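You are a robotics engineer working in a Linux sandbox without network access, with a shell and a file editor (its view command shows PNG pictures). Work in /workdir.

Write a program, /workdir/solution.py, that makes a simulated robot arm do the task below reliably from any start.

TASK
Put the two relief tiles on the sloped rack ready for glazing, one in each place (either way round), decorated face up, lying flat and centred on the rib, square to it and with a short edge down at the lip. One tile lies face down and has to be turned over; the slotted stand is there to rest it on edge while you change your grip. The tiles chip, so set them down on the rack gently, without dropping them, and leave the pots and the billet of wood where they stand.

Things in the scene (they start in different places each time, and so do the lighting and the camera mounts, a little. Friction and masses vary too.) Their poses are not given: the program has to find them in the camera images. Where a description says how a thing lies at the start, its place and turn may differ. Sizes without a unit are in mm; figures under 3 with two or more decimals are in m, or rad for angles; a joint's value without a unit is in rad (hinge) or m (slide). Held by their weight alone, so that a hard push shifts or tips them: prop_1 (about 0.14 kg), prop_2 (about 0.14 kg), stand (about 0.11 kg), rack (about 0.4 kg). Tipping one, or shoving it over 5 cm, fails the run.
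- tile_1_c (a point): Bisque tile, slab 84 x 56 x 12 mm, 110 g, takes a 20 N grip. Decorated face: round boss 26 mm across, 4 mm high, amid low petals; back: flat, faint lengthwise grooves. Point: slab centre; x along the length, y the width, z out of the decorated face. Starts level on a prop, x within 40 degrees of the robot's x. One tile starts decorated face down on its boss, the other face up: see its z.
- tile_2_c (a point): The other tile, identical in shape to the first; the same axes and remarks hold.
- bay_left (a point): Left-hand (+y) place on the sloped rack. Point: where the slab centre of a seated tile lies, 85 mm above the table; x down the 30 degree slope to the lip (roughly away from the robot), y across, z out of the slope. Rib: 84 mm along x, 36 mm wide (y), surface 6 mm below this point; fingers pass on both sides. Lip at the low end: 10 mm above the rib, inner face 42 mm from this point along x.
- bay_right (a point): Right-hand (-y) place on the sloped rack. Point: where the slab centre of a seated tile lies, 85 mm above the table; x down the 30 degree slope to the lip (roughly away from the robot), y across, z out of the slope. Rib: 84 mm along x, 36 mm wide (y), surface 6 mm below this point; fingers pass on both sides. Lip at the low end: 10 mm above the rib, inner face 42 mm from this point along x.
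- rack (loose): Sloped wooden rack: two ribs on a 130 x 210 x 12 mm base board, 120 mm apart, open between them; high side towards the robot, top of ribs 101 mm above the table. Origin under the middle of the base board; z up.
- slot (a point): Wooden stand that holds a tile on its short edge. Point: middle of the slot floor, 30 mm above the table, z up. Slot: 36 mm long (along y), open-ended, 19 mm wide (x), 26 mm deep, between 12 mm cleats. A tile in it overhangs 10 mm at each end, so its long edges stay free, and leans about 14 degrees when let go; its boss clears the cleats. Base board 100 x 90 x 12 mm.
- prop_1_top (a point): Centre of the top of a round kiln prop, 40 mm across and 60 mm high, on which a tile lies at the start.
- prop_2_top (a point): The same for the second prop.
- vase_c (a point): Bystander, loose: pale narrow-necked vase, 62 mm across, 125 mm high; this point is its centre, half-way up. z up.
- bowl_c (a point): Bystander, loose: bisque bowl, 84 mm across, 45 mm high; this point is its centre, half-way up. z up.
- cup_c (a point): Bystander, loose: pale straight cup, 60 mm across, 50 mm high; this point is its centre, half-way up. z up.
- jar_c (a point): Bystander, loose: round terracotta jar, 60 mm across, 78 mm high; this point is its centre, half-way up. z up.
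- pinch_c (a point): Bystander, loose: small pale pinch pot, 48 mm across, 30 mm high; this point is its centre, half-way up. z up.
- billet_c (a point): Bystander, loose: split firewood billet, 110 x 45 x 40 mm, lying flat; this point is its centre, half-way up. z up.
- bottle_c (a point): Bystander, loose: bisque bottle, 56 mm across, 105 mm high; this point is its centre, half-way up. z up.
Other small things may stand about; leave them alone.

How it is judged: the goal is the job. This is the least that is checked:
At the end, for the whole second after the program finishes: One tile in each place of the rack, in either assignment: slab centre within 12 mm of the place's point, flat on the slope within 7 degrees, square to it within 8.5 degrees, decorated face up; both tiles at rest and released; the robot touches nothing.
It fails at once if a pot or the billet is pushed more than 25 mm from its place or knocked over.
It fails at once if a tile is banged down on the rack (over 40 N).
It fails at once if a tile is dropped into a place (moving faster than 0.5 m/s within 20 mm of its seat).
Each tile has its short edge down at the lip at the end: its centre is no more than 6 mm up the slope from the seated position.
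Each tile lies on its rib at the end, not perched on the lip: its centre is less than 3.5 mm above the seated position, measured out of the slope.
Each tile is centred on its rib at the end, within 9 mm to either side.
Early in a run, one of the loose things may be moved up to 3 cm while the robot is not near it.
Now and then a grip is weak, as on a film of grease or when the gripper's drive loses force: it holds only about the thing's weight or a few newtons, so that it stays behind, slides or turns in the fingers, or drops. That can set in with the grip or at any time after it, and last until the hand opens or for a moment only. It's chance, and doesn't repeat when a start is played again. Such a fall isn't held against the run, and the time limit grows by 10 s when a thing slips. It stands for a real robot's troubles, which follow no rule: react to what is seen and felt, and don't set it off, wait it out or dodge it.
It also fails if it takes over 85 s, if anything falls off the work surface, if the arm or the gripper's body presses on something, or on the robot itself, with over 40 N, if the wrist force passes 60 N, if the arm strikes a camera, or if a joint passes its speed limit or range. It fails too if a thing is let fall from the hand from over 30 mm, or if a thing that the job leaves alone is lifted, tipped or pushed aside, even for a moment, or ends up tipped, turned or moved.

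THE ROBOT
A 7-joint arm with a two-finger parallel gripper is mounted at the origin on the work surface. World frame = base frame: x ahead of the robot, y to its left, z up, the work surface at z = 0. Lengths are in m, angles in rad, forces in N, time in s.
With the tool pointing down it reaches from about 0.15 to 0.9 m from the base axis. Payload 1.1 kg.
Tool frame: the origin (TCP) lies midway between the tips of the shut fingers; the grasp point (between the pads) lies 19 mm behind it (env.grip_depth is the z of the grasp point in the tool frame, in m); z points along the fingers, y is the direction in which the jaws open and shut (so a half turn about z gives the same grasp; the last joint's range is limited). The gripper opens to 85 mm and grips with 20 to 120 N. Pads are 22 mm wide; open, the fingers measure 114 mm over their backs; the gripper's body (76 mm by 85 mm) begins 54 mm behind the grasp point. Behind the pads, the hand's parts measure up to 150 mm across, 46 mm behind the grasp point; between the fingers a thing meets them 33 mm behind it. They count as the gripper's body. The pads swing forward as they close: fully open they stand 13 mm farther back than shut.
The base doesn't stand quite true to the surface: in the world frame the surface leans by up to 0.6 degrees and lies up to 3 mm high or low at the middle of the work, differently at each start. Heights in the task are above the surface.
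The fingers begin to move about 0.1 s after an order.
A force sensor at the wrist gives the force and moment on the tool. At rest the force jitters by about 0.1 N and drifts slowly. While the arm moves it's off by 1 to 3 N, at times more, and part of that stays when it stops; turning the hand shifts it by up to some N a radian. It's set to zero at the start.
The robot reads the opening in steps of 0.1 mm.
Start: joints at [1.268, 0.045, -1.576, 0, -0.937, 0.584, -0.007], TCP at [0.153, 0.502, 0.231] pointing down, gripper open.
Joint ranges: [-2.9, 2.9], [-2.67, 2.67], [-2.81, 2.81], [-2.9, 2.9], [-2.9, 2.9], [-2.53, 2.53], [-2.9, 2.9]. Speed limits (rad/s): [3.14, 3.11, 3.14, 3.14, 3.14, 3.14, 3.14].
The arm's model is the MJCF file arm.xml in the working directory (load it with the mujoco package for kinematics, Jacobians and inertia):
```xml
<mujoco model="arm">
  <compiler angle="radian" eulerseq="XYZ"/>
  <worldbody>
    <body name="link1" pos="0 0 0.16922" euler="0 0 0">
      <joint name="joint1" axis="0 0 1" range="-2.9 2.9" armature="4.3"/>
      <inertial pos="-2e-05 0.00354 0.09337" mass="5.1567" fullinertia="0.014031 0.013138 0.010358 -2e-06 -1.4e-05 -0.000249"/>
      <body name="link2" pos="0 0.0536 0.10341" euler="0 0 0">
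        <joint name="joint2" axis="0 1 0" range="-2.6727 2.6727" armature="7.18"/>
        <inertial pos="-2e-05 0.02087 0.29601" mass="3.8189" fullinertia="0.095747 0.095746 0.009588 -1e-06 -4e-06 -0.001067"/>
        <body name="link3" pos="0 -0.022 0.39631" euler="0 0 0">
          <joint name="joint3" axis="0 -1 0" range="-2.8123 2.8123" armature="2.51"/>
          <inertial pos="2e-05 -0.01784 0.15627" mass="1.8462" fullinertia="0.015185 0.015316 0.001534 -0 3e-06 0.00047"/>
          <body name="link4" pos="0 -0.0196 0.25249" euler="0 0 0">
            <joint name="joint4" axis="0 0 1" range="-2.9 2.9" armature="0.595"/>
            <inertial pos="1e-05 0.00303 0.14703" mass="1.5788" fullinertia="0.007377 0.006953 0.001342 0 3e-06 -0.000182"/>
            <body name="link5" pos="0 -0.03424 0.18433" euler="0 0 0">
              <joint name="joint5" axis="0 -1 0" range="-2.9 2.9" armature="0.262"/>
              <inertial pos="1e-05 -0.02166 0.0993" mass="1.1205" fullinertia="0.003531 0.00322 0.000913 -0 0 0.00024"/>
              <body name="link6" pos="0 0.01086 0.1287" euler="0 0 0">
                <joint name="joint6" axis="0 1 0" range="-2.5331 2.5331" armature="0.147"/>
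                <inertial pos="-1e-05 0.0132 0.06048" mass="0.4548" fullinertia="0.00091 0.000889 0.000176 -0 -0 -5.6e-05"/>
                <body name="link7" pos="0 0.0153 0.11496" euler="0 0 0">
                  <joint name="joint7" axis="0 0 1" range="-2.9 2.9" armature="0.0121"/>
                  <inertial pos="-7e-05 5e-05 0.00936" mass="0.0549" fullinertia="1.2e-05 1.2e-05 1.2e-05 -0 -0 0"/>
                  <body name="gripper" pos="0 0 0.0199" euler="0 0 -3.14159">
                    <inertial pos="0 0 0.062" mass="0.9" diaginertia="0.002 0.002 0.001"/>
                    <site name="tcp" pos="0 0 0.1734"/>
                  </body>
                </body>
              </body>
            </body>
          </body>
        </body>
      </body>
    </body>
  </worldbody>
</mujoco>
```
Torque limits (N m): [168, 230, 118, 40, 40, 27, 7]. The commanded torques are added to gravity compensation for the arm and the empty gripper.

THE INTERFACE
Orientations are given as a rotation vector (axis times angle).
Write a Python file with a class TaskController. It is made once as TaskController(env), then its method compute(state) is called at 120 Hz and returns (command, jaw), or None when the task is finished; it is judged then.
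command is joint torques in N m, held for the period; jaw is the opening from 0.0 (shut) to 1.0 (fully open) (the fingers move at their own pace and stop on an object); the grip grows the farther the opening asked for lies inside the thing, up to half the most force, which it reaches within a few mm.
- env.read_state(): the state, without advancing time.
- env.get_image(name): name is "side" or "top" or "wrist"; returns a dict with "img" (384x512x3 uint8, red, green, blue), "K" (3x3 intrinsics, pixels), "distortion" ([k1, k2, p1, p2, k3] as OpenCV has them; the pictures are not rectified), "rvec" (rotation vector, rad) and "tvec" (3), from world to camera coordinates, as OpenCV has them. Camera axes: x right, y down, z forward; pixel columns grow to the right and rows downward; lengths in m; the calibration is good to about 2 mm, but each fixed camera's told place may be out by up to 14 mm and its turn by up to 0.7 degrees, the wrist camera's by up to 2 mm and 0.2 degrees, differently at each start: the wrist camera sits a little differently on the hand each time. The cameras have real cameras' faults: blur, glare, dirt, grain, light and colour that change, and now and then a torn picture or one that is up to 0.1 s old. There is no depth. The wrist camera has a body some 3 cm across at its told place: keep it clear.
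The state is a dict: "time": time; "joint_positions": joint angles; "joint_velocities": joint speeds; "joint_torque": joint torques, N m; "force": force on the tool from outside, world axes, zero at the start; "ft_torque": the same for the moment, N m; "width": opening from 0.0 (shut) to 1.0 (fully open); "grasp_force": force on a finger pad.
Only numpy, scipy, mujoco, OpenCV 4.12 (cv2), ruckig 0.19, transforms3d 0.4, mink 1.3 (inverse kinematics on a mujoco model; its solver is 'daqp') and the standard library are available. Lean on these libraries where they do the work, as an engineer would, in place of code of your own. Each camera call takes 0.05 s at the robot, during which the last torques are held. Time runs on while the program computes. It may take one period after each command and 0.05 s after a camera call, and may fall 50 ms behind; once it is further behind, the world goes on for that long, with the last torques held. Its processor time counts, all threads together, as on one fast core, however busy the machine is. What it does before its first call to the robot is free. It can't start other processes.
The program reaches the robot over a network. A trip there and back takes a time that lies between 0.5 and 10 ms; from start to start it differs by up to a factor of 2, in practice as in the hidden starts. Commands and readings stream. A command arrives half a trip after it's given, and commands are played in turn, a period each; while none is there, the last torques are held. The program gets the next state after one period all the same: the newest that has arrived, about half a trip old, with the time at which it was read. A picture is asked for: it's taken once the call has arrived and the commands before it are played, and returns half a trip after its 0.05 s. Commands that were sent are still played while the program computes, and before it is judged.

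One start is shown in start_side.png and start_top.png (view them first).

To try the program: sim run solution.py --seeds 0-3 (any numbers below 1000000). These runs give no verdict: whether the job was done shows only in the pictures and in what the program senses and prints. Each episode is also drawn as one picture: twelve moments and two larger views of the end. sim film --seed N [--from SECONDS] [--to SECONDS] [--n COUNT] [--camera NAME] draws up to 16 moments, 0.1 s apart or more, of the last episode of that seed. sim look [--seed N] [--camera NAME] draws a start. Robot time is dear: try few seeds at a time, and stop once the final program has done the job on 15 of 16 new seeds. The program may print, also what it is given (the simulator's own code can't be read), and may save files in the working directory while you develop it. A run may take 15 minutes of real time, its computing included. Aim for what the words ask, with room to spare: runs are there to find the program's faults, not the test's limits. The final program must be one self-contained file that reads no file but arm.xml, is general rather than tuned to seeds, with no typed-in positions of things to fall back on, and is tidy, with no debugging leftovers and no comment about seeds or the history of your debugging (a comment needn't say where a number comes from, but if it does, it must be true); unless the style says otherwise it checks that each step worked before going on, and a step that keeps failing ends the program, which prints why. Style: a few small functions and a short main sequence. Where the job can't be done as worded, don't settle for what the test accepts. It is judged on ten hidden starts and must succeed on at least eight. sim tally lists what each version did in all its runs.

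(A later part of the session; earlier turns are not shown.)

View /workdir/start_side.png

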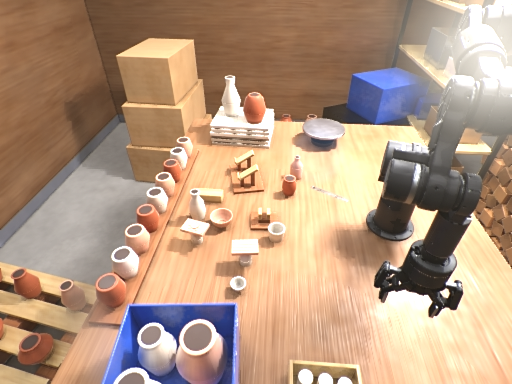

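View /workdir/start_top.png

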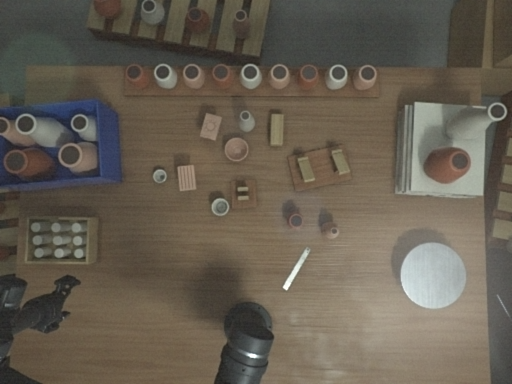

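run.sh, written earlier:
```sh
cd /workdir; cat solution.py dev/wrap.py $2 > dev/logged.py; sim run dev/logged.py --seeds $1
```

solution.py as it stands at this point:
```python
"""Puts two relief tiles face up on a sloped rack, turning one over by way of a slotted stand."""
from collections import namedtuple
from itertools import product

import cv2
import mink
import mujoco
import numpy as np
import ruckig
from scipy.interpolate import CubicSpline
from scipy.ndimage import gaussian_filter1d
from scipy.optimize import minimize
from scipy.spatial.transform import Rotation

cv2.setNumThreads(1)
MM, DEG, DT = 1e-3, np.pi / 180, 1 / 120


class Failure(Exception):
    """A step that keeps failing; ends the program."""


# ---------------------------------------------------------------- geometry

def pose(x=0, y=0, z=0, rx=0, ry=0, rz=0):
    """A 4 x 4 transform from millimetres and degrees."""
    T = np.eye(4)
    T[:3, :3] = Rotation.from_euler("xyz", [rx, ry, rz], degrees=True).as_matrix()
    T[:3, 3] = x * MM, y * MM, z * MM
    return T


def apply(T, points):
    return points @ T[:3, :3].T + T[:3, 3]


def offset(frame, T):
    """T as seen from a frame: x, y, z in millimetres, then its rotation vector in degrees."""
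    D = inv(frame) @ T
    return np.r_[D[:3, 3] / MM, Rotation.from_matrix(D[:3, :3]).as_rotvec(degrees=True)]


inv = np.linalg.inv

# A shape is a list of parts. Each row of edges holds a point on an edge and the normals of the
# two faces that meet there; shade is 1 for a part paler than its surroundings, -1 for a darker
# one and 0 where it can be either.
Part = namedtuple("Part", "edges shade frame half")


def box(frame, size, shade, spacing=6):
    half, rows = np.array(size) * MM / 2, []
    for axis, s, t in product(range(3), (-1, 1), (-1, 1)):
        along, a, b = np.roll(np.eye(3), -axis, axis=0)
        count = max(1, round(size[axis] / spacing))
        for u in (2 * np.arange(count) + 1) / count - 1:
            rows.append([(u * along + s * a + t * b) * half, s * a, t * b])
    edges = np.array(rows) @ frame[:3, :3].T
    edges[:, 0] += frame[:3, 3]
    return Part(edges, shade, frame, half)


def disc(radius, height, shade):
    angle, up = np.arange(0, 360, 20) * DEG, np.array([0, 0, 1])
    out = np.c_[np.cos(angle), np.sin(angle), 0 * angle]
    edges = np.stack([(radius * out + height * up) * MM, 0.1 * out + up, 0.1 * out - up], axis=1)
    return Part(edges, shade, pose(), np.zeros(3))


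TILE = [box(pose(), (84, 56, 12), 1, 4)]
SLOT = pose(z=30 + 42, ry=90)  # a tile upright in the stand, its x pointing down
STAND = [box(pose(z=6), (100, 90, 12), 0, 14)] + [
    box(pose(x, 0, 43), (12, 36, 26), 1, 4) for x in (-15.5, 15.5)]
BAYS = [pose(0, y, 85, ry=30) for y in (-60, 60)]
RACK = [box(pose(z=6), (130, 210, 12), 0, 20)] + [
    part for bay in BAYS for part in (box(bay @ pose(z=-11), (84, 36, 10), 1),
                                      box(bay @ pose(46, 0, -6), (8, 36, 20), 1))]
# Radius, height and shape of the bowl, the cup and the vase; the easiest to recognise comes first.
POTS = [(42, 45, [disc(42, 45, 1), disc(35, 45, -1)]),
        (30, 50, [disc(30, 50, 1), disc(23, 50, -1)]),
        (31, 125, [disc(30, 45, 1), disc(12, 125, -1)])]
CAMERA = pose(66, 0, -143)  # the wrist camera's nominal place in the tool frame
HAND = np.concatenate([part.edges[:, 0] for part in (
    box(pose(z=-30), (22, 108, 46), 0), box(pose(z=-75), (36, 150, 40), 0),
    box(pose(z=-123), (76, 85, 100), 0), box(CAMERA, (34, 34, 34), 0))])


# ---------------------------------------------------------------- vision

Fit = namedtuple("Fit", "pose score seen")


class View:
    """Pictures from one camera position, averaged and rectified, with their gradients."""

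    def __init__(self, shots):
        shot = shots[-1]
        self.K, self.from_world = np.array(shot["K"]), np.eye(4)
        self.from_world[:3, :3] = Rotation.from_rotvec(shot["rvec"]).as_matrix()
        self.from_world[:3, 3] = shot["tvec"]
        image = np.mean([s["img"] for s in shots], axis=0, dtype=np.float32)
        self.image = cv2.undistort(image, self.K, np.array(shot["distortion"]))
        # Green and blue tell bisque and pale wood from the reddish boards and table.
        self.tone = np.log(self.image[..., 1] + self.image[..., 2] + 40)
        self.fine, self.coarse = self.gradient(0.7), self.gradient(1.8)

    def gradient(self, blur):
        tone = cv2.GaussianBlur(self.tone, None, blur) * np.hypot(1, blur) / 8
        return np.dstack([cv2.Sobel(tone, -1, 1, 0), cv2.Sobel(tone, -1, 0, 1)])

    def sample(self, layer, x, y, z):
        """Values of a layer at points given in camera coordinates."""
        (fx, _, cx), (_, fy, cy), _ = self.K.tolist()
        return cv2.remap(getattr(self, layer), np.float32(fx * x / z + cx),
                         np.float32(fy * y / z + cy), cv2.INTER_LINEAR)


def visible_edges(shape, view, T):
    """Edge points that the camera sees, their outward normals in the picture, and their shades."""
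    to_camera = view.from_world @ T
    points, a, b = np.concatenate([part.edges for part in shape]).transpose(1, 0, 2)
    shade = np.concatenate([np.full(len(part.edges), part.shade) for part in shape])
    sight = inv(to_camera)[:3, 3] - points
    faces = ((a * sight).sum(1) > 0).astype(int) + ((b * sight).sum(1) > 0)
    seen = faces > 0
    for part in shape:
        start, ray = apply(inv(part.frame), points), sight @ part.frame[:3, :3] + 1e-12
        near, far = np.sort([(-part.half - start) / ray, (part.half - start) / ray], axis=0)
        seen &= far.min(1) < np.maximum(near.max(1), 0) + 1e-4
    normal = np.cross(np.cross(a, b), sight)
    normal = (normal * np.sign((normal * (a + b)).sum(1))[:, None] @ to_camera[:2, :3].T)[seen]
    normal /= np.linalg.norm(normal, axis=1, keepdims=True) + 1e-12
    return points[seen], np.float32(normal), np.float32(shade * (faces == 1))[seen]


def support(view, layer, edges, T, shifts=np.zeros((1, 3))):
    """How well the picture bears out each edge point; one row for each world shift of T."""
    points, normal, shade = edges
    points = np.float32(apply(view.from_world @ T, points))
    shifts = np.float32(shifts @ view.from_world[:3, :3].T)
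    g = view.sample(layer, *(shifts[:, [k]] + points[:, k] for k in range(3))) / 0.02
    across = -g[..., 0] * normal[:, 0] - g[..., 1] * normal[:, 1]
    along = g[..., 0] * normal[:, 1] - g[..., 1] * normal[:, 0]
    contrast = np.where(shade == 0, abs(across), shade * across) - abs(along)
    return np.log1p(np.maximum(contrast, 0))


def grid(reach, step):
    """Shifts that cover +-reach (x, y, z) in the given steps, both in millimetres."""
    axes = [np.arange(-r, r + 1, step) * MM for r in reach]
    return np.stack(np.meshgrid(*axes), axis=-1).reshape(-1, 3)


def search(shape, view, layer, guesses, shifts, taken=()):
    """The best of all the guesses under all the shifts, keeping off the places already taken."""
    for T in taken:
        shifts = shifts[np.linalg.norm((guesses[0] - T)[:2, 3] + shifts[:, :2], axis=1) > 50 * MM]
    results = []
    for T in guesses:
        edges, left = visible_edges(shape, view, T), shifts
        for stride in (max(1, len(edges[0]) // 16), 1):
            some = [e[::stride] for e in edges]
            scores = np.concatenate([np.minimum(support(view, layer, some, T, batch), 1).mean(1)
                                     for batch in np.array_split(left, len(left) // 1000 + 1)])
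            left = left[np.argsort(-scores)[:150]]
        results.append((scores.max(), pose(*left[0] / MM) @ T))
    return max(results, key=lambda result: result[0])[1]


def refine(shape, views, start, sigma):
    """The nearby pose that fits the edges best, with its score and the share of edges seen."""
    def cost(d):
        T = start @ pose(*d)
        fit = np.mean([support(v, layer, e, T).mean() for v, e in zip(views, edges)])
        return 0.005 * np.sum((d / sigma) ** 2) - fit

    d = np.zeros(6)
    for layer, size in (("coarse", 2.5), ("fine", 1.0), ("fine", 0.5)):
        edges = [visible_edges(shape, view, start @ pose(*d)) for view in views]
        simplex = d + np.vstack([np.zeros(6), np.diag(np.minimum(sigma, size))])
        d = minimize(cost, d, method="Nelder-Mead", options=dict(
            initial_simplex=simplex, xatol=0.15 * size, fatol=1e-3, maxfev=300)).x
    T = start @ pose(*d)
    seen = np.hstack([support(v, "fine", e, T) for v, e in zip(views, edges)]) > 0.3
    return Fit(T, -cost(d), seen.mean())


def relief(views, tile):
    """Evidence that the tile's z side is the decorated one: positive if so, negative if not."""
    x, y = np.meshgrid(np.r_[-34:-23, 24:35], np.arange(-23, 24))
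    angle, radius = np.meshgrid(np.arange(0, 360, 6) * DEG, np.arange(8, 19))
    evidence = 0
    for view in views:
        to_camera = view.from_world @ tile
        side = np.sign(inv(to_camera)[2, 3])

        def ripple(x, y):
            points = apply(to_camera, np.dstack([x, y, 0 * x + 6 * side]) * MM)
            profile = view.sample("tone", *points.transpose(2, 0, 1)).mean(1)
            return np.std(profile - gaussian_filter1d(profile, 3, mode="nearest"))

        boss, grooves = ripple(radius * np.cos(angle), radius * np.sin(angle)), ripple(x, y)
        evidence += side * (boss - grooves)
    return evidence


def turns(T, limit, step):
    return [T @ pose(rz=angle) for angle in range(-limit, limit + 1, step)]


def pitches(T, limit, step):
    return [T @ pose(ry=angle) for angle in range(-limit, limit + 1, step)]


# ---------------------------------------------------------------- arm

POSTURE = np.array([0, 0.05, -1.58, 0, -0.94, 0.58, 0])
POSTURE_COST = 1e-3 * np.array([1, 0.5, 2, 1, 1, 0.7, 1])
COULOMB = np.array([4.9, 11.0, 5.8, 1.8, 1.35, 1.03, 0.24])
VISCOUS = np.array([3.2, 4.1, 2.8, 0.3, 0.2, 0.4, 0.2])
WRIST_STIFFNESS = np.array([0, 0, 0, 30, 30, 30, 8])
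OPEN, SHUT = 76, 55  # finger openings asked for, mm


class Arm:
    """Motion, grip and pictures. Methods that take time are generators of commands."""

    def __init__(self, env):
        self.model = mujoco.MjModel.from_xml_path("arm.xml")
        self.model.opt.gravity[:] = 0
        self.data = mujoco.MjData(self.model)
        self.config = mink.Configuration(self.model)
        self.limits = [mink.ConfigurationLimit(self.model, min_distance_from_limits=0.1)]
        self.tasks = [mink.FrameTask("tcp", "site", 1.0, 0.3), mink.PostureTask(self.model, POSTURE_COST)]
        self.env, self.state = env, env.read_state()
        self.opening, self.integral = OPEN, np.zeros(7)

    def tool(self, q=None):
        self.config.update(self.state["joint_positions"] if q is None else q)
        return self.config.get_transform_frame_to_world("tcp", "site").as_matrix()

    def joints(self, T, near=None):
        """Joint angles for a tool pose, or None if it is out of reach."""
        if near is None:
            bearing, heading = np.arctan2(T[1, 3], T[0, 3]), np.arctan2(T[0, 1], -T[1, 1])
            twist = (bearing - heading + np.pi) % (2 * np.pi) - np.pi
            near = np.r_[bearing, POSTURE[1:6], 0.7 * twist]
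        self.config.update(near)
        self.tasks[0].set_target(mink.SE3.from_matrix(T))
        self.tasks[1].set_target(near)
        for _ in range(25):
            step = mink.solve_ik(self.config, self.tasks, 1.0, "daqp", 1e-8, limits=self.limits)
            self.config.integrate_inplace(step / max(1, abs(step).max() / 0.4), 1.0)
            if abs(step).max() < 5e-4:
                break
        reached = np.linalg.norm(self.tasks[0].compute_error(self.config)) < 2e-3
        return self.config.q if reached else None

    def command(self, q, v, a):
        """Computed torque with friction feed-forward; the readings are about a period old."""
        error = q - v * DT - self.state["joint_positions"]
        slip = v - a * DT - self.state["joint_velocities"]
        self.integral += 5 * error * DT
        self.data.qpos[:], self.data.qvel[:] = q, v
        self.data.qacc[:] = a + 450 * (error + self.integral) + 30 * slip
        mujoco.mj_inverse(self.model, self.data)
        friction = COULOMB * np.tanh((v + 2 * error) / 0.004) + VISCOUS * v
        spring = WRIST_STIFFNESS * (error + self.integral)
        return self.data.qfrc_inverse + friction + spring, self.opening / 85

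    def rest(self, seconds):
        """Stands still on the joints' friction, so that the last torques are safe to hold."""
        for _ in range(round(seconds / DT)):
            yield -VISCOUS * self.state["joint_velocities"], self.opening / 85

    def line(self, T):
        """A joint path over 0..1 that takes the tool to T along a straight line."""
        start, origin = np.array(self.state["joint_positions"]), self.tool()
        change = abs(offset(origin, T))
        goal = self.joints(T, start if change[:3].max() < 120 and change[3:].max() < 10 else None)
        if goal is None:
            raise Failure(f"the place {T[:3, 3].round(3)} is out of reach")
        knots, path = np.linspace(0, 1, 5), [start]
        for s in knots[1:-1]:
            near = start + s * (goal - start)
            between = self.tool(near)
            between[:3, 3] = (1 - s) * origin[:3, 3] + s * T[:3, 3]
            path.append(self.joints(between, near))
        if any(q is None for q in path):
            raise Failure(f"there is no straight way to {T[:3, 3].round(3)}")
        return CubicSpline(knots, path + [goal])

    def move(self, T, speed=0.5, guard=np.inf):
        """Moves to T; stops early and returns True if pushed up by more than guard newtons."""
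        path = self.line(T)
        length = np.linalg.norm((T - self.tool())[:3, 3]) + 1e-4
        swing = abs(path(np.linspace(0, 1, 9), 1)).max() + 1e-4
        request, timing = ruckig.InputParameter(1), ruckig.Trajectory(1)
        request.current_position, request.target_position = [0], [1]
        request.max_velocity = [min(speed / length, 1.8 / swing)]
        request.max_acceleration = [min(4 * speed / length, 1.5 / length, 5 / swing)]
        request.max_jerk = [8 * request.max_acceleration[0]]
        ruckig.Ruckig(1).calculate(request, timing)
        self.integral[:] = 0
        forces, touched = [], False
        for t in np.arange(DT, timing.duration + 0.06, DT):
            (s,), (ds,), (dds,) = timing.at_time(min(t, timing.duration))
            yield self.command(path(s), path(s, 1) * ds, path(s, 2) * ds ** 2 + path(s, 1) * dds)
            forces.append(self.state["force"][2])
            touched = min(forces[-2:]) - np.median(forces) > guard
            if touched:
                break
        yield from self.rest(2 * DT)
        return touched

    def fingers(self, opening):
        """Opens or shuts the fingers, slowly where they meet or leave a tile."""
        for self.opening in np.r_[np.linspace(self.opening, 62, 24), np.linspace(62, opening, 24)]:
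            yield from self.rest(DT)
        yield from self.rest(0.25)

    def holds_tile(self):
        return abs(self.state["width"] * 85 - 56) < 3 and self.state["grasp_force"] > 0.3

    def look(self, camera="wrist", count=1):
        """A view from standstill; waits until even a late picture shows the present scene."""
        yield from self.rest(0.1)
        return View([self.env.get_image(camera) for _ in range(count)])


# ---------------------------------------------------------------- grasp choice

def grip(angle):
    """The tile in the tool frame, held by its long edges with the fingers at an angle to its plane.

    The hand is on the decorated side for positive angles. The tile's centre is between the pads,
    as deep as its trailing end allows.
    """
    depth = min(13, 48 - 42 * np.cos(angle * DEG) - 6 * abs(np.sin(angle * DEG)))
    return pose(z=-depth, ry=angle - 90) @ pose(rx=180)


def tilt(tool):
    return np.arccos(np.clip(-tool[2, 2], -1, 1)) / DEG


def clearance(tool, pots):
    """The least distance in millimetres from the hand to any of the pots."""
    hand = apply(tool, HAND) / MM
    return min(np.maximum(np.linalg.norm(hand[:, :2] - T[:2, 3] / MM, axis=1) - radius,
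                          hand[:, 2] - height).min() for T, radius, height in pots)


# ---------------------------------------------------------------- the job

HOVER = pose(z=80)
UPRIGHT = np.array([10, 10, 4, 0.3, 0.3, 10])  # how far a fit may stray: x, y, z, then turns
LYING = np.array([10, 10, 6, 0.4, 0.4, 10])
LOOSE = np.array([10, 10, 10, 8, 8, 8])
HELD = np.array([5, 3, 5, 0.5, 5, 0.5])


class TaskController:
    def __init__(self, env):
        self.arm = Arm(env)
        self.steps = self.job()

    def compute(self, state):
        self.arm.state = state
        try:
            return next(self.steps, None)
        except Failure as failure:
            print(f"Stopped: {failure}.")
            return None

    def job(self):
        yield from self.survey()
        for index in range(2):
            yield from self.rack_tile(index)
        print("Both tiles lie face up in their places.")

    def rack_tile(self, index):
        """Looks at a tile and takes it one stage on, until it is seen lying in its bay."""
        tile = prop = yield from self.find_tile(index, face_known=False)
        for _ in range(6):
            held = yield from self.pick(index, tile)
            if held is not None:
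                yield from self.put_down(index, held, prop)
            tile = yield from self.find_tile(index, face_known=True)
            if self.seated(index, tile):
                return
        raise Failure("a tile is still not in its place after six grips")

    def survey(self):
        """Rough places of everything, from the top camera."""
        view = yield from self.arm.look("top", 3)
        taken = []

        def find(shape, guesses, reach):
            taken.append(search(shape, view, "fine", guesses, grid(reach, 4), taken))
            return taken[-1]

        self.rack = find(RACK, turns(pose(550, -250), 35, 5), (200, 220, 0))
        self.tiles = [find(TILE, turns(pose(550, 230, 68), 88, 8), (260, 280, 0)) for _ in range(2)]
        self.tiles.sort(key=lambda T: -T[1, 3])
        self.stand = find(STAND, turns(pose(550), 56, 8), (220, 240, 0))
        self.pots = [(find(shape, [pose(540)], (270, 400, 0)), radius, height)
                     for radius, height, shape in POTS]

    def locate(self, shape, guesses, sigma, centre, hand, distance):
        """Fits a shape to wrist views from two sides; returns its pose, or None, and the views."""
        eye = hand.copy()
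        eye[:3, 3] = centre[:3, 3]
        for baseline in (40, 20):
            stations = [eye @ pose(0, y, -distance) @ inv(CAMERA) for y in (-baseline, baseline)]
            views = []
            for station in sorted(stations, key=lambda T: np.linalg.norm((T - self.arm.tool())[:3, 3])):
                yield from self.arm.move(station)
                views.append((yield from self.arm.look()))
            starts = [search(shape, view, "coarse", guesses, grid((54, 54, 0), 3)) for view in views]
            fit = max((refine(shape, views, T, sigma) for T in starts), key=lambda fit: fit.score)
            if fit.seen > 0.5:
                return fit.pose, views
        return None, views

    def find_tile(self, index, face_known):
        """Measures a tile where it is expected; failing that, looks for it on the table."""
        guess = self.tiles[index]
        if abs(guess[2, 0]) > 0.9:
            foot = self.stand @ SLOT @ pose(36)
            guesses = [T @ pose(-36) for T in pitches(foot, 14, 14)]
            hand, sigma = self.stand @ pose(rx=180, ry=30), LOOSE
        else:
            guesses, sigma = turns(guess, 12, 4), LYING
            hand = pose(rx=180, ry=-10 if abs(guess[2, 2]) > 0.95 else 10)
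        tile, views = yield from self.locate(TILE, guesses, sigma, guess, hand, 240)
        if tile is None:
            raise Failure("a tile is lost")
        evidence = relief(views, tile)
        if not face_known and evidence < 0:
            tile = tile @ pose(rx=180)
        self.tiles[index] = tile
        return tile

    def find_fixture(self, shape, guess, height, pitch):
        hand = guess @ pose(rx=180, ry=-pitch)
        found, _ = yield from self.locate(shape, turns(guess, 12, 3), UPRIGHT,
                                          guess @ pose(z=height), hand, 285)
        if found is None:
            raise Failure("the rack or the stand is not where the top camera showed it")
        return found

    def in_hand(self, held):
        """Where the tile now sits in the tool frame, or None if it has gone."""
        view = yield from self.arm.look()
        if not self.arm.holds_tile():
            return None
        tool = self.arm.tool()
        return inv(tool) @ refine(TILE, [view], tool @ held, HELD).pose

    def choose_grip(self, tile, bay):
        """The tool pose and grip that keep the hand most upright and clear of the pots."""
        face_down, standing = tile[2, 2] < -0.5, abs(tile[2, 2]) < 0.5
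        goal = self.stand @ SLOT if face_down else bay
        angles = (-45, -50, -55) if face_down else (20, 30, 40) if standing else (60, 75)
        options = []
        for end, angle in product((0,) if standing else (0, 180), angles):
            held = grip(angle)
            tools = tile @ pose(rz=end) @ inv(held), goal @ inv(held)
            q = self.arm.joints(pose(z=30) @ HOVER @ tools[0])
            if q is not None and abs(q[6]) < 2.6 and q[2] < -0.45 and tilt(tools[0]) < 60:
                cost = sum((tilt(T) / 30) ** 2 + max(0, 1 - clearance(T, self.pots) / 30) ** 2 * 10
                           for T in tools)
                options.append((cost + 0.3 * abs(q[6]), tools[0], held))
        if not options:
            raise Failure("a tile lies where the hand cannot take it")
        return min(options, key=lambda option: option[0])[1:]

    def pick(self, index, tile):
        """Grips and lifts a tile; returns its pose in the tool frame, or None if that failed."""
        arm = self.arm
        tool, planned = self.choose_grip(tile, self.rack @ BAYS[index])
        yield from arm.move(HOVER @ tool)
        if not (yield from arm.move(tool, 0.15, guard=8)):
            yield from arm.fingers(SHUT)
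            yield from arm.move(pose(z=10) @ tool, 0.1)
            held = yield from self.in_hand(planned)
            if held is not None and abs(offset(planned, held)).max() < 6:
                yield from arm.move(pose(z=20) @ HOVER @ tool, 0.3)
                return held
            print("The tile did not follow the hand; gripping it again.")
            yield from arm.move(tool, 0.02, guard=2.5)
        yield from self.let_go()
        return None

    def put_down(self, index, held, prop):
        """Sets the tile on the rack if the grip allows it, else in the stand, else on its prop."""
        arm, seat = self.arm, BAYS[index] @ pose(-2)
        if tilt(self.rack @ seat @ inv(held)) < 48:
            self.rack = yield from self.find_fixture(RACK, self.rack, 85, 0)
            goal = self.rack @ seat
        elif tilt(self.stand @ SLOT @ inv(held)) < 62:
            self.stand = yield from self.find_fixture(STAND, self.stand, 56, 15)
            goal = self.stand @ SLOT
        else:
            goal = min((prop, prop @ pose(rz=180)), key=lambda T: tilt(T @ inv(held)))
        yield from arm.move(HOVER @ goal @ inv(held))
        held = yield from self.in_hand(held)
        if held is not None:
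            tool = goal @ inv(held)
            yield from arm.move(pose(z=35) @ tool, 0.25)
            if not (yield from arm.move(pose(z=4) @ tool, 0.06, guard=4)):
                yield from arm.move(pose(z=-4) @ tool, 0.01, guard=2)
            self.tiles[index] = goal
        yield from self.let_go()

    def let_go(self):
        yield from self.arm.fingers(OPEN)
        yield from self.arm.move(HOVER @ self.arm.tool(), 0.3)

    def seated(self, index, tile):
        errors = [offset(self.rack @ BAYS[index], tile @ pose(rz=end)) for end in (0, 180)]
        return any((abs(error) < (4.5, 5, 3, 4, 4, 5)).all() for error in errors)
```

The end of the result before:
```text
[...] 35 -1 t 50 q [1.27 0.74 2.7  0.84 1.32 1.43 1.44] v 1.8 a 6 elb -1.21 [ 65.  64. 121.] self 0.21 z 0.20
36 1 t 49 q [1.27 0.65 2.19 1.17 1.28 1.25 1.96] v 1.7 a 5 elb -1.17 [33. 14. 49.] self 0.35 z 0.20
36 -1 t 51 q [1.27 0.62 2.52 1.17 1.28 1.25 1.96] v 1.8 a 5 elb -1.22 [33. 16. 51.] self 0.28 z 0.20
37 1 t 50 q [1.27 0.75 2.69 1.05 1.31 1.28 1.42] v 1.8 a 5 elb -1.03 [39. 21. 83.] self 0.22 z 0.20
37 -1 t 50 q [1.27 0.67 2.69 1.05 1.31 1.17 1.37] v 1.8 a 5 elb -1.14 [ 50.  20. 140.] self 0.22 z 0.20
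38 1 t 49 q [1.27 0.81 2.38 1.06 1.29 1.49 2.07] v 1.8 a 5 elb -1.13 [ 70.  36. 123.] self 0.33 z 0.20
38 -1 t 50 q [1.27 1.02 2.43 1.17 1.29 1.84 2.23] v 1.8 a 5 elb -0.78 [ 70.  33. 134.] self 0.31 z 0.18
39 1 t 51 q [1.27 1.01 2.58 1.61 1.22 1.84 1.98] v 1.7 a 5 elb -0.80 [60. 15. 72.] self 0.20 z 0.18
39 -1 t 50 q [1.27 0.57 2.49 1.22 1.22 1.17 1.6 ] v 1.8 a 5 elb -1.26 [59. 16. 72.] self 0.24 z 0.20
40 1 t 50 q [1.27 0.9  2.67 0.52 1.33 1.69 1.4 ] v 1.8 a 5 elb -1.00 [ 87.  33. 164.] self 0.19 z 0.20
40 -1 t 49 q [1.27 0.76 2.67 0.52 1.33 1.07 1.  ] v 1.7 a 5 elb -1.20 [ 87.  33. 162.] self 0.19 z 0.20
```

```bash
cd /workdir; python - <<'E'
s=open('solution.py').read()
s=s.replace('''        for _ in range(25):
            step =''','''        for pull in [0.5] * 10 + [0] * 4:
            self.tasks[1].gain = pull
            step =''')
s=s.replace('''            if abs(step).max() < 5e-4:
                break
''','')
s=s.replace("(-45, -50, -55)","(-45, -50, -55, -60)").replace("q[2] < -0.45","q[2] < -0.4")
open('solution.py','w').write(s)
E
python - <<'E'
s=open('/workdir/dev/kin.py').read()
s=s.replace("Q=[]\n","""Q=[]
if len(sys.argv)>1:
    r=np.random.default_rng(0);U=r.uniform
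    lay=[(pose(U(420,660),U(-400,-150),rz=U(-22,22)),[pose(U(350,730),U(60,400),68,rz=U(-65,65)) for _ in range(2)],pose(U(410,660),U(-130,130),rz=U(-45,45)),[(pose(780,0),31,125)]) for _ in range(50)]
""")
open('/workdir/dev/kin.py','w').write(s)
E
export OPENBLAS_NUM_THREADS=1; python dev/kin.py > dev/k0.txt & python dev/kin.py r > dev/k1.txt; wait; grep -v self dev/k0.txt; grep -E '^(21|19|10|25) ' dev/k0.txt; cat dev/k1.txt
```

```text
25 1 the place [ 0.46 -0.03  0.07] is out of reach [ 0.32 -0.63 -2.71 -0.98 -0.71 -0.29  1.25] [array([ 533.5 , -333.92,   86.  ,   -1.31,   29.98,    4.89]), array([646.  ,  94.  ,  68.  , 176.07, -37.42,  -0.  ]), array([446., -24.,   0.,   0.,   0.,  -8.])]
10 1 t 51 q [1.27 0.94 2.36 1.45 1.19 1.76 1.53] v 1.7 a 7 elb -0.94 [37. 40. 76.] self 0.33 z 0.20
10 -1 t 51 q [1.27 0.73 2.36 1.45 1.19 1.44 1.53] v 1.8 a 7 elb -1.11 [37. 45. 92.] self 0.33 z 0.20
19 1 t 53 q [1.27 0.52 2.53 1.37 1.25 1.11 2.49] v 1.7 a 5 elb -1.36 [40. 29. 63.] self 0.23 z 0.20
19 -1 t 50 q [1.27 0.9  2.53 1.19 1.25 1.54 1.63] v 1.7 a 5 elb -1.00 [48. 29. 58.] self 0.23 z 0.20
21 1 t 52 q [1.27 1.27 2.59 1.13 1.29 2.23 1.66] v 1.5 a 5 elb -0.43 [64. 94. 74.] self 0.21 z 0.20
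21 -1 t 50 q [1.27 0.79 2.59 1.13 1.29 1.38 1.66] v 1.6 a 5 elb -1.15 [64. 94. 74.] self 0.21 z 0.20
25 1 the place [ 0.46 -0.03  0.07] is out of reach [ 0.32 -0.63 -2.71 -0.98 -0.71 -0.29  1.25] [array([ 533.5 , -333.92,   86.  ,   -1.31,   29.98,    4.89]), array([646.  ,  94.  ,  68.  , 176.07, -37.42,  -0.  ]), array([446., -24.,   0.,   0.,   0.,  -8.])]
25 -1 t 49 q [1.27 0.71 2.7  0.77 1.32 1.23 1.26] v 1.8 a 6 elb -1.35 [14. 32. 68.] self 0.21 z 0.20
1 1 t 51 q [1.27 1.   1.97 0.98 1.22 1.82 1.96] v 1.8 a 5 elb -0.85 [31.] self 0.39 z 0.20
1 -1 t 50 q [1.27 0.68 1.96 0.98 1.22 1.35 1.96] v 1.8 a 5 elb -1.07 [31.] self 0.39 z 0.20
2 1 t 50 q [1.27 0.85 2.69 0.91 1.32 1.37 1.23] v 1.8 a 6 elb -0.90 [153.] self 0.17 z 0.20
2 -1 t 51 q [1.27 0.74 2.69 0.91 1.32 1.36 1.8 ] v 1.8 a 6 elb -0.96 [153.] self 0.17 z 0.20
3 1 t 51 q [1.27 0.78 2.32 1.36 1.12 1.36 1.81] v 1.8 a 5 elb -1.16 [39.] self 0.34 z 0.20
3 -1 t 54 q [1.27 1.2  2.51 2.18 1.12 2.03 2.62] v 1.8 a 5 elb -0.42 [39.] self 0.28 z 0.16
4 1 t 50 q [1.27 0.85 2.2  1.26 1.14 1.56 1.72] v 1.8 a 5 elb -1.04 [31.] self 0.34 z 0.20
4 -1 t 49 q [1.27 0.69 2.16 1.26 1.14 1.5  1.73] v 1.8 a 5 elb -1.04 [31.] self 0.35 z 0.20
5 1 t 50 q [1.27 0.69 2.24 1.17 1.22 1.37 1.92] v 1.8 a 5 elb -1.12 [62.] self 0.32 z 0.20
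5 -1 t 49 q [1.27 0.69 2.1  1.17 1.22 1.37 1.92] v 1.8 a 5 elb -1.12 [62.] self 0.38 z 0.20
6 1 t 50 q [1.27 0.69 2.48 1.02 1.31 1.16 2.01] v 1.7 a 5 elb -1.25 [165.] self 0.25 z 0.20
6 -1 t 50 q [1.27 0.88 2.48 1.02 1.31 1.66 2.01] v 1.8 a 5 elb -1.03 [136.] self 0.25 z 0.20
7 1 t 51 q [1.27 1.22 2.44 1.38 1.2  2.11 2.09] v 1.7 a 5 elb -0.47 [89.] self 0.26 z 0.18
7 -1 t 49 q [1.27 0.79 2.36 1.18 1.2  1.43 1.87] v 1.8 a 5 elb -1.16 [89.] self 0.29 z 0.20
8 1 t 51 q [1.27 0.96 2.06 1.15 1.06 1.46 1.82] v 1.8 a 5 elb -0.94 [23.] self 0.38 z 0.20
8 -1 t 53 q [1.27 0.79 2.04 1.15 1.04 1.46 1.91] v 1.8 a 5 elb -1.00 [29.] self 0.38 z 0.20
9 1 t 51 q [1.27 1.07 2.24 1.05 1.16 1.69 2.  ] v 1.7 a 5 elb -0.76 [91.] self 0.32 z 0.20
9 -1 t 50 q [1.27 0.97 2.16 1.05 1.16 1.62 2.  ] v 1.7 a 5 elb -0.90 [80.] self 0.35 z 0.20
10 1 t 51 q [1.27 1.01 2.3  0.93 1.31 1.78 2.19] v 1.8 a 5 elb -0.84 [179.] self 0.32 z 0.20
10 -1 t 50 q [1.27 0.47 2.3  0.93 1.31 0.81 2.19] v 1.8 a 5 elb -1.49 [142.] self 0.34 z 0.20
11 1 t 50 q [1.27 0.58 2.6  0.91 1.27 1.06 1.54] v 1.8 a 5 elb -1.34 [120.] self 0.21 z 0.20
11 -1 t 50 q [1.27 0.75 2.6  0.74 1.27 1.33 1.57] v 1.8 a 5 elb -1.20 [68.] self 0.21 z 0.20
12 1 t 51 q [1.27 1.23 2.18 1.22 1.14 2.13 2.18] v 1.7 a 5 elb -0.46 [61.] self 0.38 z 0.18
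12 -1 t 49 q [1.27 0.9  2.13 1.09 1.14 1.68 2.01] v 1.8 a 5 elb -0.99 [61.] self 0.39 z 0.20
13 1 t 49 q [1.27 0.64 2.26 1.21 1.34 1.29 1.84] v 1.8 a 5 elb -1.20 [37.] self 0.29 z 0.20
13 -1 t 51 q [1.27 1.09 2.26 1.21 1.34 1.93 1.84] v 1.8 a 5 elb -0.73 [37.] self 0.29 z 0.20
14 1 t 51 q [1.27 1.05 2.3  1.03 1.34 1.93 2.05] v 1.7 a 5 elb -0.77 [130.] self 0.31 z 0.20
14 -1 t 50 q [1.27 0.71 2.3  1.03 1.34 1.35 2.05] v 1.8 a 5 elb -0.94 [126.] self 0.31 z 0.20
15 1 t 54 q [1.27 1.23 2.31 2.09 1.   2.12 2.42] v 1.7 a 5 elb -0.41 [49.] self 0.30 z 0.17
15 -1 t 52 q [1.27 1.03 2.25 1.75 1.   1.68 2.09] v 1.7 a 5 elb -0.77 [27.] self 0.32 z 0.18
16 1 t 51 q [1.27 0.9  2.41 1.28 1.16 1.65 1.62] v 1.8 a 6 elb -0.99 [67.] self 0.27 z 0.20
16 -1 t 51 q [1.27 0.82 2.41 1.28 1.16 1.28 1.62] v 1.7 a 6 elb -1.08 [67.] self 0.27 z 0.20
17 1 t 52 q [1.27 1.26 2.47 1.1  1.31 2.06 2.01] v 1.8 a 5 elb -0.44 [115.] self 0.30 z 0.20
17 -1 t 51 q [1.27 0.8  2.47 1.1  1.31 1.47 2.01] v 1.8 a 5 elb -1.15 [90.] self 0.30 z 0.20
18 1 t 49 q [1.27 0.71 2.33 0.82 1.3  1.4  1.39] v 1.7 a 5 elb -1.14 [78.] self 0.31 z 0.20
18 -1 t 50 q [1.27 0.71 2.33 0.82 1.3  1.4  1.77] v 1.8 a 5 elb -1.14 [78.] self 0.31 z 0.20
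19 1 t 50 q [1.27 0.74 2.25 1.21 1.36 1.25 1.94] v 1.8 a 5 elb -1.06 [66.] self 0.28 z 0.20
19 -1 t 50 q [1.27 0.89 2.25 1.21 1.36 1.3  1.94] v 1.8 a 5 elb -1.02 [66.] self 0.28 z 0.20
20 1 t 50 q [1.27 0.68 2.04 1.02 1.26 1.29 1.95] v 1.8 a 5 elb -1.13 [45.] self 0.35 z 0.20
20 -1 t 50 q [1.27 0.83 2.05 1.02 1.26 1.57 1.95] v 1.8 a 5 elb -1.09 [45.] self 0.35 z 0.20
21 1 t 50 q [1.27 0.76 2.28 1.42 1.16 1.45 1.75] v 1.7 a 5 elb -1.08 [26.] self 0.33 z 0.20
21 -1 t 52 q [1.27 0.94 2.28 1.42 1.15 1.75 1.76] v 1.8 a 5 elb -0.93 [26.] self 0.35 z 0.20
22 1 t 51 q [1.27 1.16 2.38 1.13 1.26 2.07 2.01] v 1.8 a 5 elb -0.61 [114.] self 0.33 z 0.20
22 -1 t 49 q [1.27 0.66 2.38 1.13 1.26 1.15 2.01] v 1.8 a 5 elb -1.16 [78.] self 0.33 z 0.20
23 1 t 51 q [1.27 0.87 2.11 1.1  1.31 1.3  1.92] v 1.8 a 5 elb -1.05 [75.] self 0.33 z 0.20
23 -1 t 50 q [1.27 0.65 2.11 1.1  1.31 1.29 1.92] v 1.8 a 5 elb -1.18 [75.] self 0.33 z 0.20
24 1 t 51 q [1.27 1.21 2.18 1.16 1.11 2.07 1.88] v 1.7 a 5 elb -0.54 [29.] self 0.34 z 0.20
24 -1 t 52 q [1.27 1.19 2.31 1.51 1.11 2.03 2.28] v 1.8 a 5 elb -0.49 [29.] self 0.30 z 0.17
25 1 t 50 q [1.27 0.7  2.08 1.19 1.31 1.5  1.78] v 1.8 a 5 elb -1.02 [29.] self 0.33 z 0.20
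25 -1 t 50 q [1.27 0.69 2.08 1.19 1.31 1.51 1.78] v 1.8 a 5 elb -1.02 [29.] self 0.33 z 0.20
26 1 t 50 q [1.27 0.94 2.53 0.4  1.23 1.68 0.78] v 1.8 a 5 elb -0.95 [110.] self 0.25 z 0.20
26 -1 t 51 q [1.27 1.04 2.53 0.4  1.23 1.88 0.79] v 1.8 a 5 elb -0.79 [119.] self 0.25 z 0.20
27 1 t 50 q [1.27 0.75 2.1  1.01 1.21 1.4  2.07] v 1.8 a 5 elb -1.13 [94.] self 0.39 z 0.20
27 -1 t 50 q [1.27 0.58 2.1  1.01 1.21 1.08 2.07] v 1.7 a 5 elb -1.20 [94.] self 0.39 z 0.20
28 1 t 51 q [1.27 1.25 2.35 0.92 1.31 2.18 2.16] v 1.7 a 5 elb -0.47 [24.] self 0.30 z 0.20
28 -1 t 49 q [1.27 0.89 2.35 0.92 1.31 1.59 2.16] v 1.7 a 5 elb -1.01 [52.] self 0.30 z 0.20
29 1 t 51 q [1.27 1.1  2.67 1.03 1.34 1.99 1.57] v 1.8 a 6 elb -0.70 [147.] self 0.17 z 0.20
29 -1 t 50 q [1.27 0.8  2.67 1.03 1.34 1.51 1.57] v 1.8 a 5 elb -1.13 [87.] self 0.17 z 0.20
30 1 t 49 q [1.27 0.76 2.18 1.33 1.3  1.5  1.8 ] v 1.8 a 5 elb -1.04 [28.] self 0.32 z 0.20
30 -1 t 49 q [1.27 0.76 2.18 1.33 1.3  1.5  1.8 ] v 1.8 a 5 elb -1.04 [28.] self 0.32 z 0.20
31 1 t 51 q [1.27 0.75 2.71 0.96 1.34 1.3  1.64] v 1.8 a 5 elb -1.13 [140.] self 0.21 z 0.20
31 -1 t 50 q [1.27 0.7  2.71 0.96 1.34 1.07 1.26] v 1.8 a 5 elb -1.22 [120.] self 0.21 z 0.20
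32 1 t 49 q [1.27 0.61 2.3  1.01 1.27 0.95 2.12] v 1.8 a 5 elb -1.43 [94.] self 0.35 z 0.20
32 -1 t 52 q [1.27 0.42 2.3  1.24 1.27 0.93 2.12] v 1.8 a 5 elb -1.46 [123.] self 0.35 z 0.20
33 1 t 52 q [1.27 1.24 2.05 1.3  1.02 2.15 2.09] v 1.7 a 5 elb -0.44 [31.] self 0.40 z 0.18
33 -1 t 50 q [1.27 0.95 1.99 1.13 1.02 1.78 1.89] v 1.7 a 5 elb -0.92 [31.] self 0.40 z 0.20
34 1 t 51 q [1.27 0.78 2.18 1.09 1.35 1.5  1.83] v 1.8 a 5 elb -0.99 [31.] self 0.28 z 0.20
34 -1 t 50 q [1.27 0.71 2.18 1.09 1.35 1.5  1.83] v 1.7 a 5 elb -0.99 [31.] self 0.28 z 0.20
35 1 t 52 q [1.27 0.66 2.22 1.38 1.11 1.49 2.44] v 1.7 a 5 elb -1.04 [31.] self 0.34 z 0.20
35 -1 t 53 q [1.27 1.27 2.22 1.38 1.1  2.19 1.88] v 1.8 a 5 elb -0.43 [31.] self 0.37 z 0.20
36 1 t 50 q [1.27 0.78 2.38 1.29 1.24 1.29 1.67] v 1.6 a 5 elb -1.18 [37.] self 0.28 z 0.20
36 -1 t 50 q [1.27 0.66 2.38 1.29 1.24 1.29 1.67] v 1.8 a 5 elb -1.21 [37.] self 0.28 z 0.20
37 1 t 50 q [1.27 0.75 2.59 0.53 1.27 1.44 1.13] v 1.8 a 5 elb -1.20 [153.] self 0.22 z 0.20
37 -1 t 50 q [1.27 0.76 2.59 0.55 1.27 1.34 1.24] v 1.8 a 5 elb -1.20 [129.] self 0.22 z 0.20
38 1 t 52 q [1.27 1.21 2.56 0.92 1.24 2.14 1.36] v 1.8 a 6 elb -0.53 [100.] self 0.22 z 0.20
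38 -1 t 50 q [1.27 0.65 2.56 0.92 1.24 1.11 1.09] v 1.8 a 6 elb -1.35 [100.] self 0.22 z 0.20
39 1 t 51 q [1.27 0.76 2.3  1.25 1.2  1.38 1.91] v 1.8 a 5 elb -1.02 [88.] self 0.35 z 0.20
39 -1 t 50 q [1.27 0.9  2.3  1.25 1.19 1.27 1.91] v 1.7 a 5 elb -1.01 [97.] self 0.35 z 0.20
40 1 t 50 q [1.27 0.7  2.54 1.29 1.29 1.35 1.69] v 1.8 a 5 elb -1.27 [118.] self 0.28 z 0.20
40 -1 t 50 q [1.27 0.54 2.54 1.29 1.29 1.14 1.69] v 1.8 a 5 elb -1.34 [118.] self 0.28 z 0.20
41 1 t 50 q [1.27 0.88 2.43 1.38 1.17 1.67 1.74] v 1.8 a 5 elb -1.02 [73.] self 0.31 z 0.20
41 -1 t 50 q [1.27 0.81 2.43 1.38 1.17 1.54 1.74] v 1.8 a 5 elb -1.12 [73.] self 0.31 z 0.20
42 1 t 50 q [1.27 0.66 2.15 1.18 1.13 1.46 1.87] v 1.7 a 5 elb -1.04 [39.] self 0.36 z 0.20
42 -1 t 51 q [1.27 0.75 2.05 1.18 1.13 1.46 1.87] v 1.8 a 5 elb -1.04 [39.] self 0.40 z 0.20
43 1 t 51 q [1.27 0.93 2.17 1.01 1.13 1.71 2.  ] v 1.8 a 5 elb -0.96 [53.] self 0.34 z 0.20
43 -1 t 51 q [1.27 0.59 2.07 1.01 1.14 1.18 2.  ] v 1.8 a 5 elb -1.25 [53.] self 0.38 z 0.20
44 1 t 49 q [1.27 0.59 2.29 1.35 1.33 1.39 1.82] v 1.8 a 5 elb -1.13 [31.] self 0.30 z 0.20
44 -1 t 49 q [1.27 0.62 2.29 1.35 1.33 1.39 1.82] v 1.8 a 5 elb -1.13 [31.] self 0.30 z 0.20
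45 1 t 49 q [1.27 0.66 2.24 1.11 1.31 1.16 1.95] v 1.8 a 5 elb -1.16 [76.] self 0.31 z 0.20
45 -1 t 50 q [1.27 1.01 2.24 1.11 1.31 1.62 1.95] v 1.7 a 5 elb -0.85 [76.] self 0.31 z 0.20
46 1 t 52 q [1.27 0.77 2.28 1.46 1.14 1.51 1.65] v 1.8 a 6 elb -1.01 [31.] self 0.36 z 0.20
46 -1 t 51 q [1.27 0.75 2.28 1.46 1.15 1.51 1.65] v 1.7 a 6 elb -1.04 [31.] self 0.36 z 0.20
47 1 t 51 q [1.27 1.03 2.13 1.27 1.13 1.9  1.83] v 1.8 a 5 elb -0.81 [47.] self 0.39 z 0.20
47 -1 t 50 q [1.27 0.76 2.13 1.27 1.1  1.5  1.83] v 1.8 a 5 elb -1.03 [47.] self 0.39 z 0.20
48 1 t 51 q [1.27 0.63 2.58 1.26 1.25 1.12 1.7 ] v 1.8 a 5 elb -1.32 [132.] self 0.27 z 0.20
48 -1 t 51 q [1.27 0.54 2.58 1.26 1.25 1.12 1.58] v 1.8 a 5 elb -1.34 [132.] self 0.27 z 0.20
49 1 t 50 q [1.27 0.77 2.09 1.15 1.26 1.35 1.93] v 1.7 a 5 elb -1.02 [29.] self 0.35 z 0.20
49 -1 t 51 q [1.27 1.01 2.09 1.15 1.26 1.87 1.93] v 1.7 a 5 elb -0.84 [29.] self 0.35 z 0.20
50 1 t 51 q [1.27 1.08 2.39 1.14 1.26 1.97 1.99] v 1.7 a 5 elb -0.73 [129.] self 0.33 z 0.20
50 -1 t 50 q [1.27 0.91 2.39 1.14 1.26 1.61 1.99] v 1.8 a 5 elb -0.99 [129.] self 0.33 z 0.20
```

```bash
cd /workdir; python - <<'E'
s=open('solution.py').read()
a=s.index('            q = self.arm.joints(pose(z=30)');b=s.index('        if not options')
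s=s[:a]+'''            options.append((sum(self.awkwardness(T) for T in tools), tools[0], held))
        cost, tool, held = min(options, key=lambda option: option[0])
        if cost == np.inf:
            raise Failure("a tile lies where the hand cannot take it")
        return tool, held

    def awkwardness(self, tool):
        """A cost for working at a tool pose: its tilt, nearby pots and strained joints."""
        low, high = (self.arm.joints(pose(z=z) @ tool) for z in (-5, 100))
        if low is None or high is None or tilt(tool) > 62:
            return np.inf
        strain = np.maximum(0, [-low[2] - 2.55, high[2] + 0.6, abs(low[6]) - 2.5,
                                1 - clearance(tool, self.pots) / 30])
        return (tilt(tool) / 30) ** 2 + 0.3 * abs(low[6]) + strain ** 2 @ [100, 30, 50, 10]

'''+s[s.index('    def pick('):]
open('solution.py','w').write(s)
E
export OPENBLAS_NUM_THREADS=1; python dev/kin.py > dev/k0.txt & sh dev/run.sh 1; wait; grep -v self dev/k0.txt;  grep -E '^(21|19|10|25) ' dev/k0.txt
```

```text
seed 1: ran (55.85 s, 2.83 s of it while the program computed)
  peaks (forces smoothed over 0.04 s; joint_speed as a share of its limit): {'wrist_N': 6.16, 'joint_speed': 0.53}
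  printed:
      3.6 TILE [474.4 397.3  69.7] [ -0.2   0.1 -44.7] 1.64 0.94
      3.6    relief -0.102
      6.2    guarded 0.15 False [0.1 0.  0.3] [ 0. -0.  0.] tilt 45
      7.5    held [-0.8  1.4 -0.6  0.3  1.2 -0.2] 1.76 0.74 w 55.4 F 19.6
     10.5 STAND [571.1 -25.8  -0.8] [  0.2   0.  -14.7] 1.54 0.88
     12.1    held [-0.8 -0.  -0.5  0.3 -0.1 -0. ] 1.45 0.84 w 55.4 F 19.7
     14.5    guarded 0.01 True [0.3 0.1 3.7] [-0.   0.1 -0.1] tilt 46
     19.0 TILE [631.6 -27.8  66.1] [104.4   0.6 -12.5] 0.85 0.64
     19.0    relief -0.011
     19.0    slot False [ 4.8 13.5 58.7 -2.3 14.2  0.3]
     21.0    guarded 0.15 False [ 0.1 -0.   0.2] [ 0. -0.  0.] tilt 44
     22.3    held None 0.85 0.64 w 55.0 F 0.0
    The tile did not follow the hand; gripping it again.
     23.3    guarded 0.02 False [-0.  -0.   0.5] [ 0. -0.  0.] tilt 44
     26.3 TILE [582.  -27.8  74.1] [ 79.1  -0.4 -14.2] 0.99 0.59
     26.3    relief -0.004
     26.3    slot False [ -3.    0.9  10.7  -0.6 -11.2  -0.4]
     28.4    guarded 0.15 False [0.1 0.1 0.1] [0. 0. 0.] tilt 19
     29.7    held [ 4.5  2.  -3.2 -0.5  2.3 -0. ] 0.76 0.56 w 55.2 F 15.7
     32.4 RACK [ 498.7 -247.1    0.3] [ 0.5 -0.1 -0.4] 1.48 0.92
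     33.7    held [ 3.2 -0.9 -6.   0.3 -3.4 -0.4] 0.89 0.67 w 55.2 F 15.7
     35.0    guarded 0.06 True [ 0.8 -0.5  4.7] [-0.1  0.1  0.1] tilt 28
     38.4 TILE [ 500.  -305.9   83.9] [31.  -0.2 -0.4] 1.39 0.90
     38.4    relief 0.076
     38.4    SEAT True [ 1.6  1.1 -0.7 -0.2  0.5 -0.1]
     41.1 TILE [523.2 241.1  65.1] [ 0.   0.  49.6] 1.75 0.96
     41.1    relief 0.081
     43.5    guarded 0.15 False [-0.1  0.1  0. ] [-0. -0. -0.] tilt 15
     44.8    held [-1.2  1.5  0.   0.2 -3.2 -0. ] 1.42 0.84 w 55.4 F 18.4
     48.0 RACK [ 498.9 -247.4    0.8] [ 0.8 -0.2 -0.2] 1.11 0.71
     49.1    held [-3.7  0.6 -1.9  0.3  2.  -0.3] 0.74 0.69 w 55.4 F 18.4
     51.4    guarded 0.01 True [-0.5  0.2  3.7] [ 0.  -0.1 -0.1] tilt 17
     54.4 TILE [ 500.3 -186.5   86. ] [30.6 -0.5 -0.6] 1.34 0.86
     54.4    relief 0.048
     54.4    SEAT True [-0.2  0.6  0.3 -0.1 -0.2 -0.6]
    Both tiles lie face up in their places.
    dev/r_62432.pkl
seed 1 drawn, picture: /workdir/pics/film_3_1.png
1 run
10 1 the place [ 0.61 -0.14  0.07] is out of reach [-0.19 -0.1  -2.41 -2.1  -0.1  -0.02  2.15] [array([ 547.05, -377.62,   86.  ,    1.31,   29.98,   -4.89]), array([598.  , 174.  ,  68.  , 176.07,  37.42,   0.  ]), array([ 598., -132.,    0.,    0.,    0.,  -16.])]
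10 -1 the place [ 0.61 -0.14  0.07] is out of reach [-0.19 -0.1  -2.41 -2.1  -0.1  -0.02  2.15] [array([470.  , 218.  ,  68.  , 179.56,  12.56,   0.  ]), array([598., 174.,  68.,   0.,   0.,  24.]), array([ 598., -132.,    0.,    0.,    0.,  -16.])]
12 1 the place [0.46 0.11 0.07] is out of reach [ 0.03 -0.67 -2.69  0.64 -0.44 -0.12 -0.77] [array([ 610.71, -321.39,   86.  ,   -2.62,   29.92,    9.77]), array([702.  , 186.  ,  68.  , 176.07,  37.42,   0.  ]), array([446., 108.,   0.,   0.,   0.,  16.])]
15 1 the place [ 0.44 -0.02  0.1 ] is out of reach [ 0.26 -0.88 -2.68 -0.57 -0.68 -0.09  0.76] [array([ 480.27, -310.  ,   86.  ,    0.  ,   30.  ,    0.  ]), array([494.  , 162.  ,  68.  , 173.03,  49.61,   0.  ]), array([430., -16.,   0.,   0.,   0.,  -8.])]
15 -1 the place [ 0.44 -0.02  0.1 ] is out of reach [ 0.26 -0.88 -2.68 -0.57 -0.68 -0.09  0.76] [array([354.  , 246.  ,  68.  , 173.03,  49.61,   0.  ]), array([494., 162.,  68.,   0.,   0.,  32.]), array([430., -16.,   0.,   0.,   0.,  -8.])]
23 1 a tile lies where the hand cannot take it [ 0.43  0.19 -1.59 -0.08 -0.85  0.35  0.46] [array([ 480.27, -346.  ,   86.  ,    0.  ,   30.  ,    0.  ]), array([650.  , 194.  ,  68.  , 176.07, -37.42,  -0.  ]), array([406., 116.,   0.,   0.,   0.,   8.])]
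23 -1 a tile lies where the hand cannot take it [ 0.59 -0.01 -1.79 -0.1  -1.06  0.15  0.62] [array([522.  , 290.  ,  68.  , 176.07, -37.42,  -0.  ]), array([650., 194.,  68.,   0.,   0., -24.]), array([406., 116.,   0.,   0.,   0.,   8.])]
25 1 the place [ 0.46 -0.03  0.07] is out of reach [ 0.32 -0.63 -2.71 -0.98 -0.71 -0.29  1.25] [array([ 533.5 , -333.92,   86.  ,   -1.31,   29.98,    4.89]), array([646.  ,  94.  ,  68.  , 176.07, -37.42,  -0.  ]), array([446., -24.,   0.,   0.,   0.,  -8.])]
28 1 the place [ 0.58 -0.1   0.07] is out of reach [-0.12 -0.2  -2.55 -2.48 -0.15  0.06  2.58] [array([ 419.05, -337.62,   86.  ,    1.31,   29.98,   -4.89]), array([506.  ,  86.  ,  68.  , 176.07, -37.42,  -0.  ]), array([ 566., -100.,    0.,    0.,    0.,  -16.])]
28 -1 the place [ 0.58 -0.1   0.07] is out of reach [-0.12 -0.2  -2.55 -2.48 -0.15  0.06  2.58] [array([522.  , 358.  ,  68.  , 169.14,  61.56,   0.  ]), array([506.,  86.,  68.,   0.,   0., -24.]), array([ 566., -100.,    0.,    0.,    0.,  -16.])]
32 1 the place [0.58 0.06 0.06] is out of reach [ 0.17 -0.1  -2.56 -2.66 -0.19  0.11  2.78] [array([ 460.8 , -459.51,   86.  ,    3.93,   29.83,  -14.65]), array([574.  , 270.  ,  68.  , 179.56, -12.56,  -0.  ]), array([570.,  64.,   0.,   0.,   0.,   0.])]
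32 -1 the place [0.58 0.06 0.06] is out of reach [ 0.17 -0.1  -2.56 -2.66 -0.19  0.11  2.78] [array([374.  , 334.  ,  68.  , 176.07,  37.42,   0.  ]), array([574., 270.,  68.,   0.,   0.,  -8.]), array([570.,  64.,   0.,   0.,   0.,   0.])]
35 1 the place [ 0.45 -0.08  0.07] is out of reach [ 0.2  -0.62 -2.71 -1.01 -0.68 -0.26  1.29] [array([ 420.27, -402.  ,   86.  ,    0.  ,   30.  ,    0.  ]), array([562.  ,  78.  ,  68.  , 176.07, -37.42,  -0.  ]), array([442., -80.,   0.,   0.,   0., -16.])]
35 -1 the place [ 0.45 -0.08  0.07] is out of reach [ 0.2  -0.62 -2.71 -1.01 -0.68 -0.26  1.29] [array([390.  , 350.  ,  68.  , 173.03,  49.61,   0.  ]), array([562.,  78.,  68.,   0.,   0., -24.]), array([442., -80.,   0.,   0.,   0., -16.])]
10 1 the place [ 0.61 -0.14  0.07] is out of reach [-0.19 -0.1  -2.41 -2.1  -0.1  -0.02  2.15] [array([ 547.05, -377.62,   86.  ,    1.31,   29.98,   -4.89]), array([598.  , 174.  ,  68.  , 176.07,  37.42,   0.  ]), array([ 598., -132.,    0.,    0.,    0.,  -16.])]
10 -1 the place [ 0.61 -0.14  0.07] is out of reach [-0.19 -0.1  -2.41 -2.1  -0.1  -0.02  2.15] [array([470.  , 218.  ,  68.  , 179.56,  12.56,   0.  ]), array([598., 174.,  68.,   0.,   0.,  24.]), array([ 598., -132.,    0.,    0.,    0.,  -16.])]
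19 1 t 53 q [1.27 0.52 2.53 1.37 1.25 1.11 2.49] v 1.7 a 5 elb -1.36 [40. 29. 63.] self 0.23 z 0.20
19 -1 t 50 q [1.27 0.9  2.53 1.19 1.25 1.54 1.63] v 1.7 a 5 elb -1.00 [48. 29. 58.] self 0.23 z 0.20
21 1 t 52 q [1.27 1.27 2.59 1.13 1.29 2.23 1.66] v 1.5 a 5 elb -0.43 [64. 94. 74.] self 0.21 z 0.20
21 -1 t 50 q [1.27 0.79 2.59 1.13 1.29 1.38 1.66] v 1.6 a 5 elb -1.15 [64. 94. 74.] self 0.21 z 0.20
25 1 the place [ 0.46 -0.03  0.07] is out of reach [ 0.32 -0.63 -2.71 -0.98 -0.71 -0.29  1.25] [array([ 533.5 , -333.92,   86.  ,   -1.31,   29.98,    4.89]), array([646.  ,  94.  ,  68.  , 176.07, -37.42,  -0.  ]), array([446., -24.,   0.,   0.,   0.,  -8.])]
25 -1 t 49 q [1.27 0.71 2.7  0.77 1.32 1.23 1.26] v 1.8 a 6 elb -1.35 [14. 32. 68.] self 0.21 z 0.20
```

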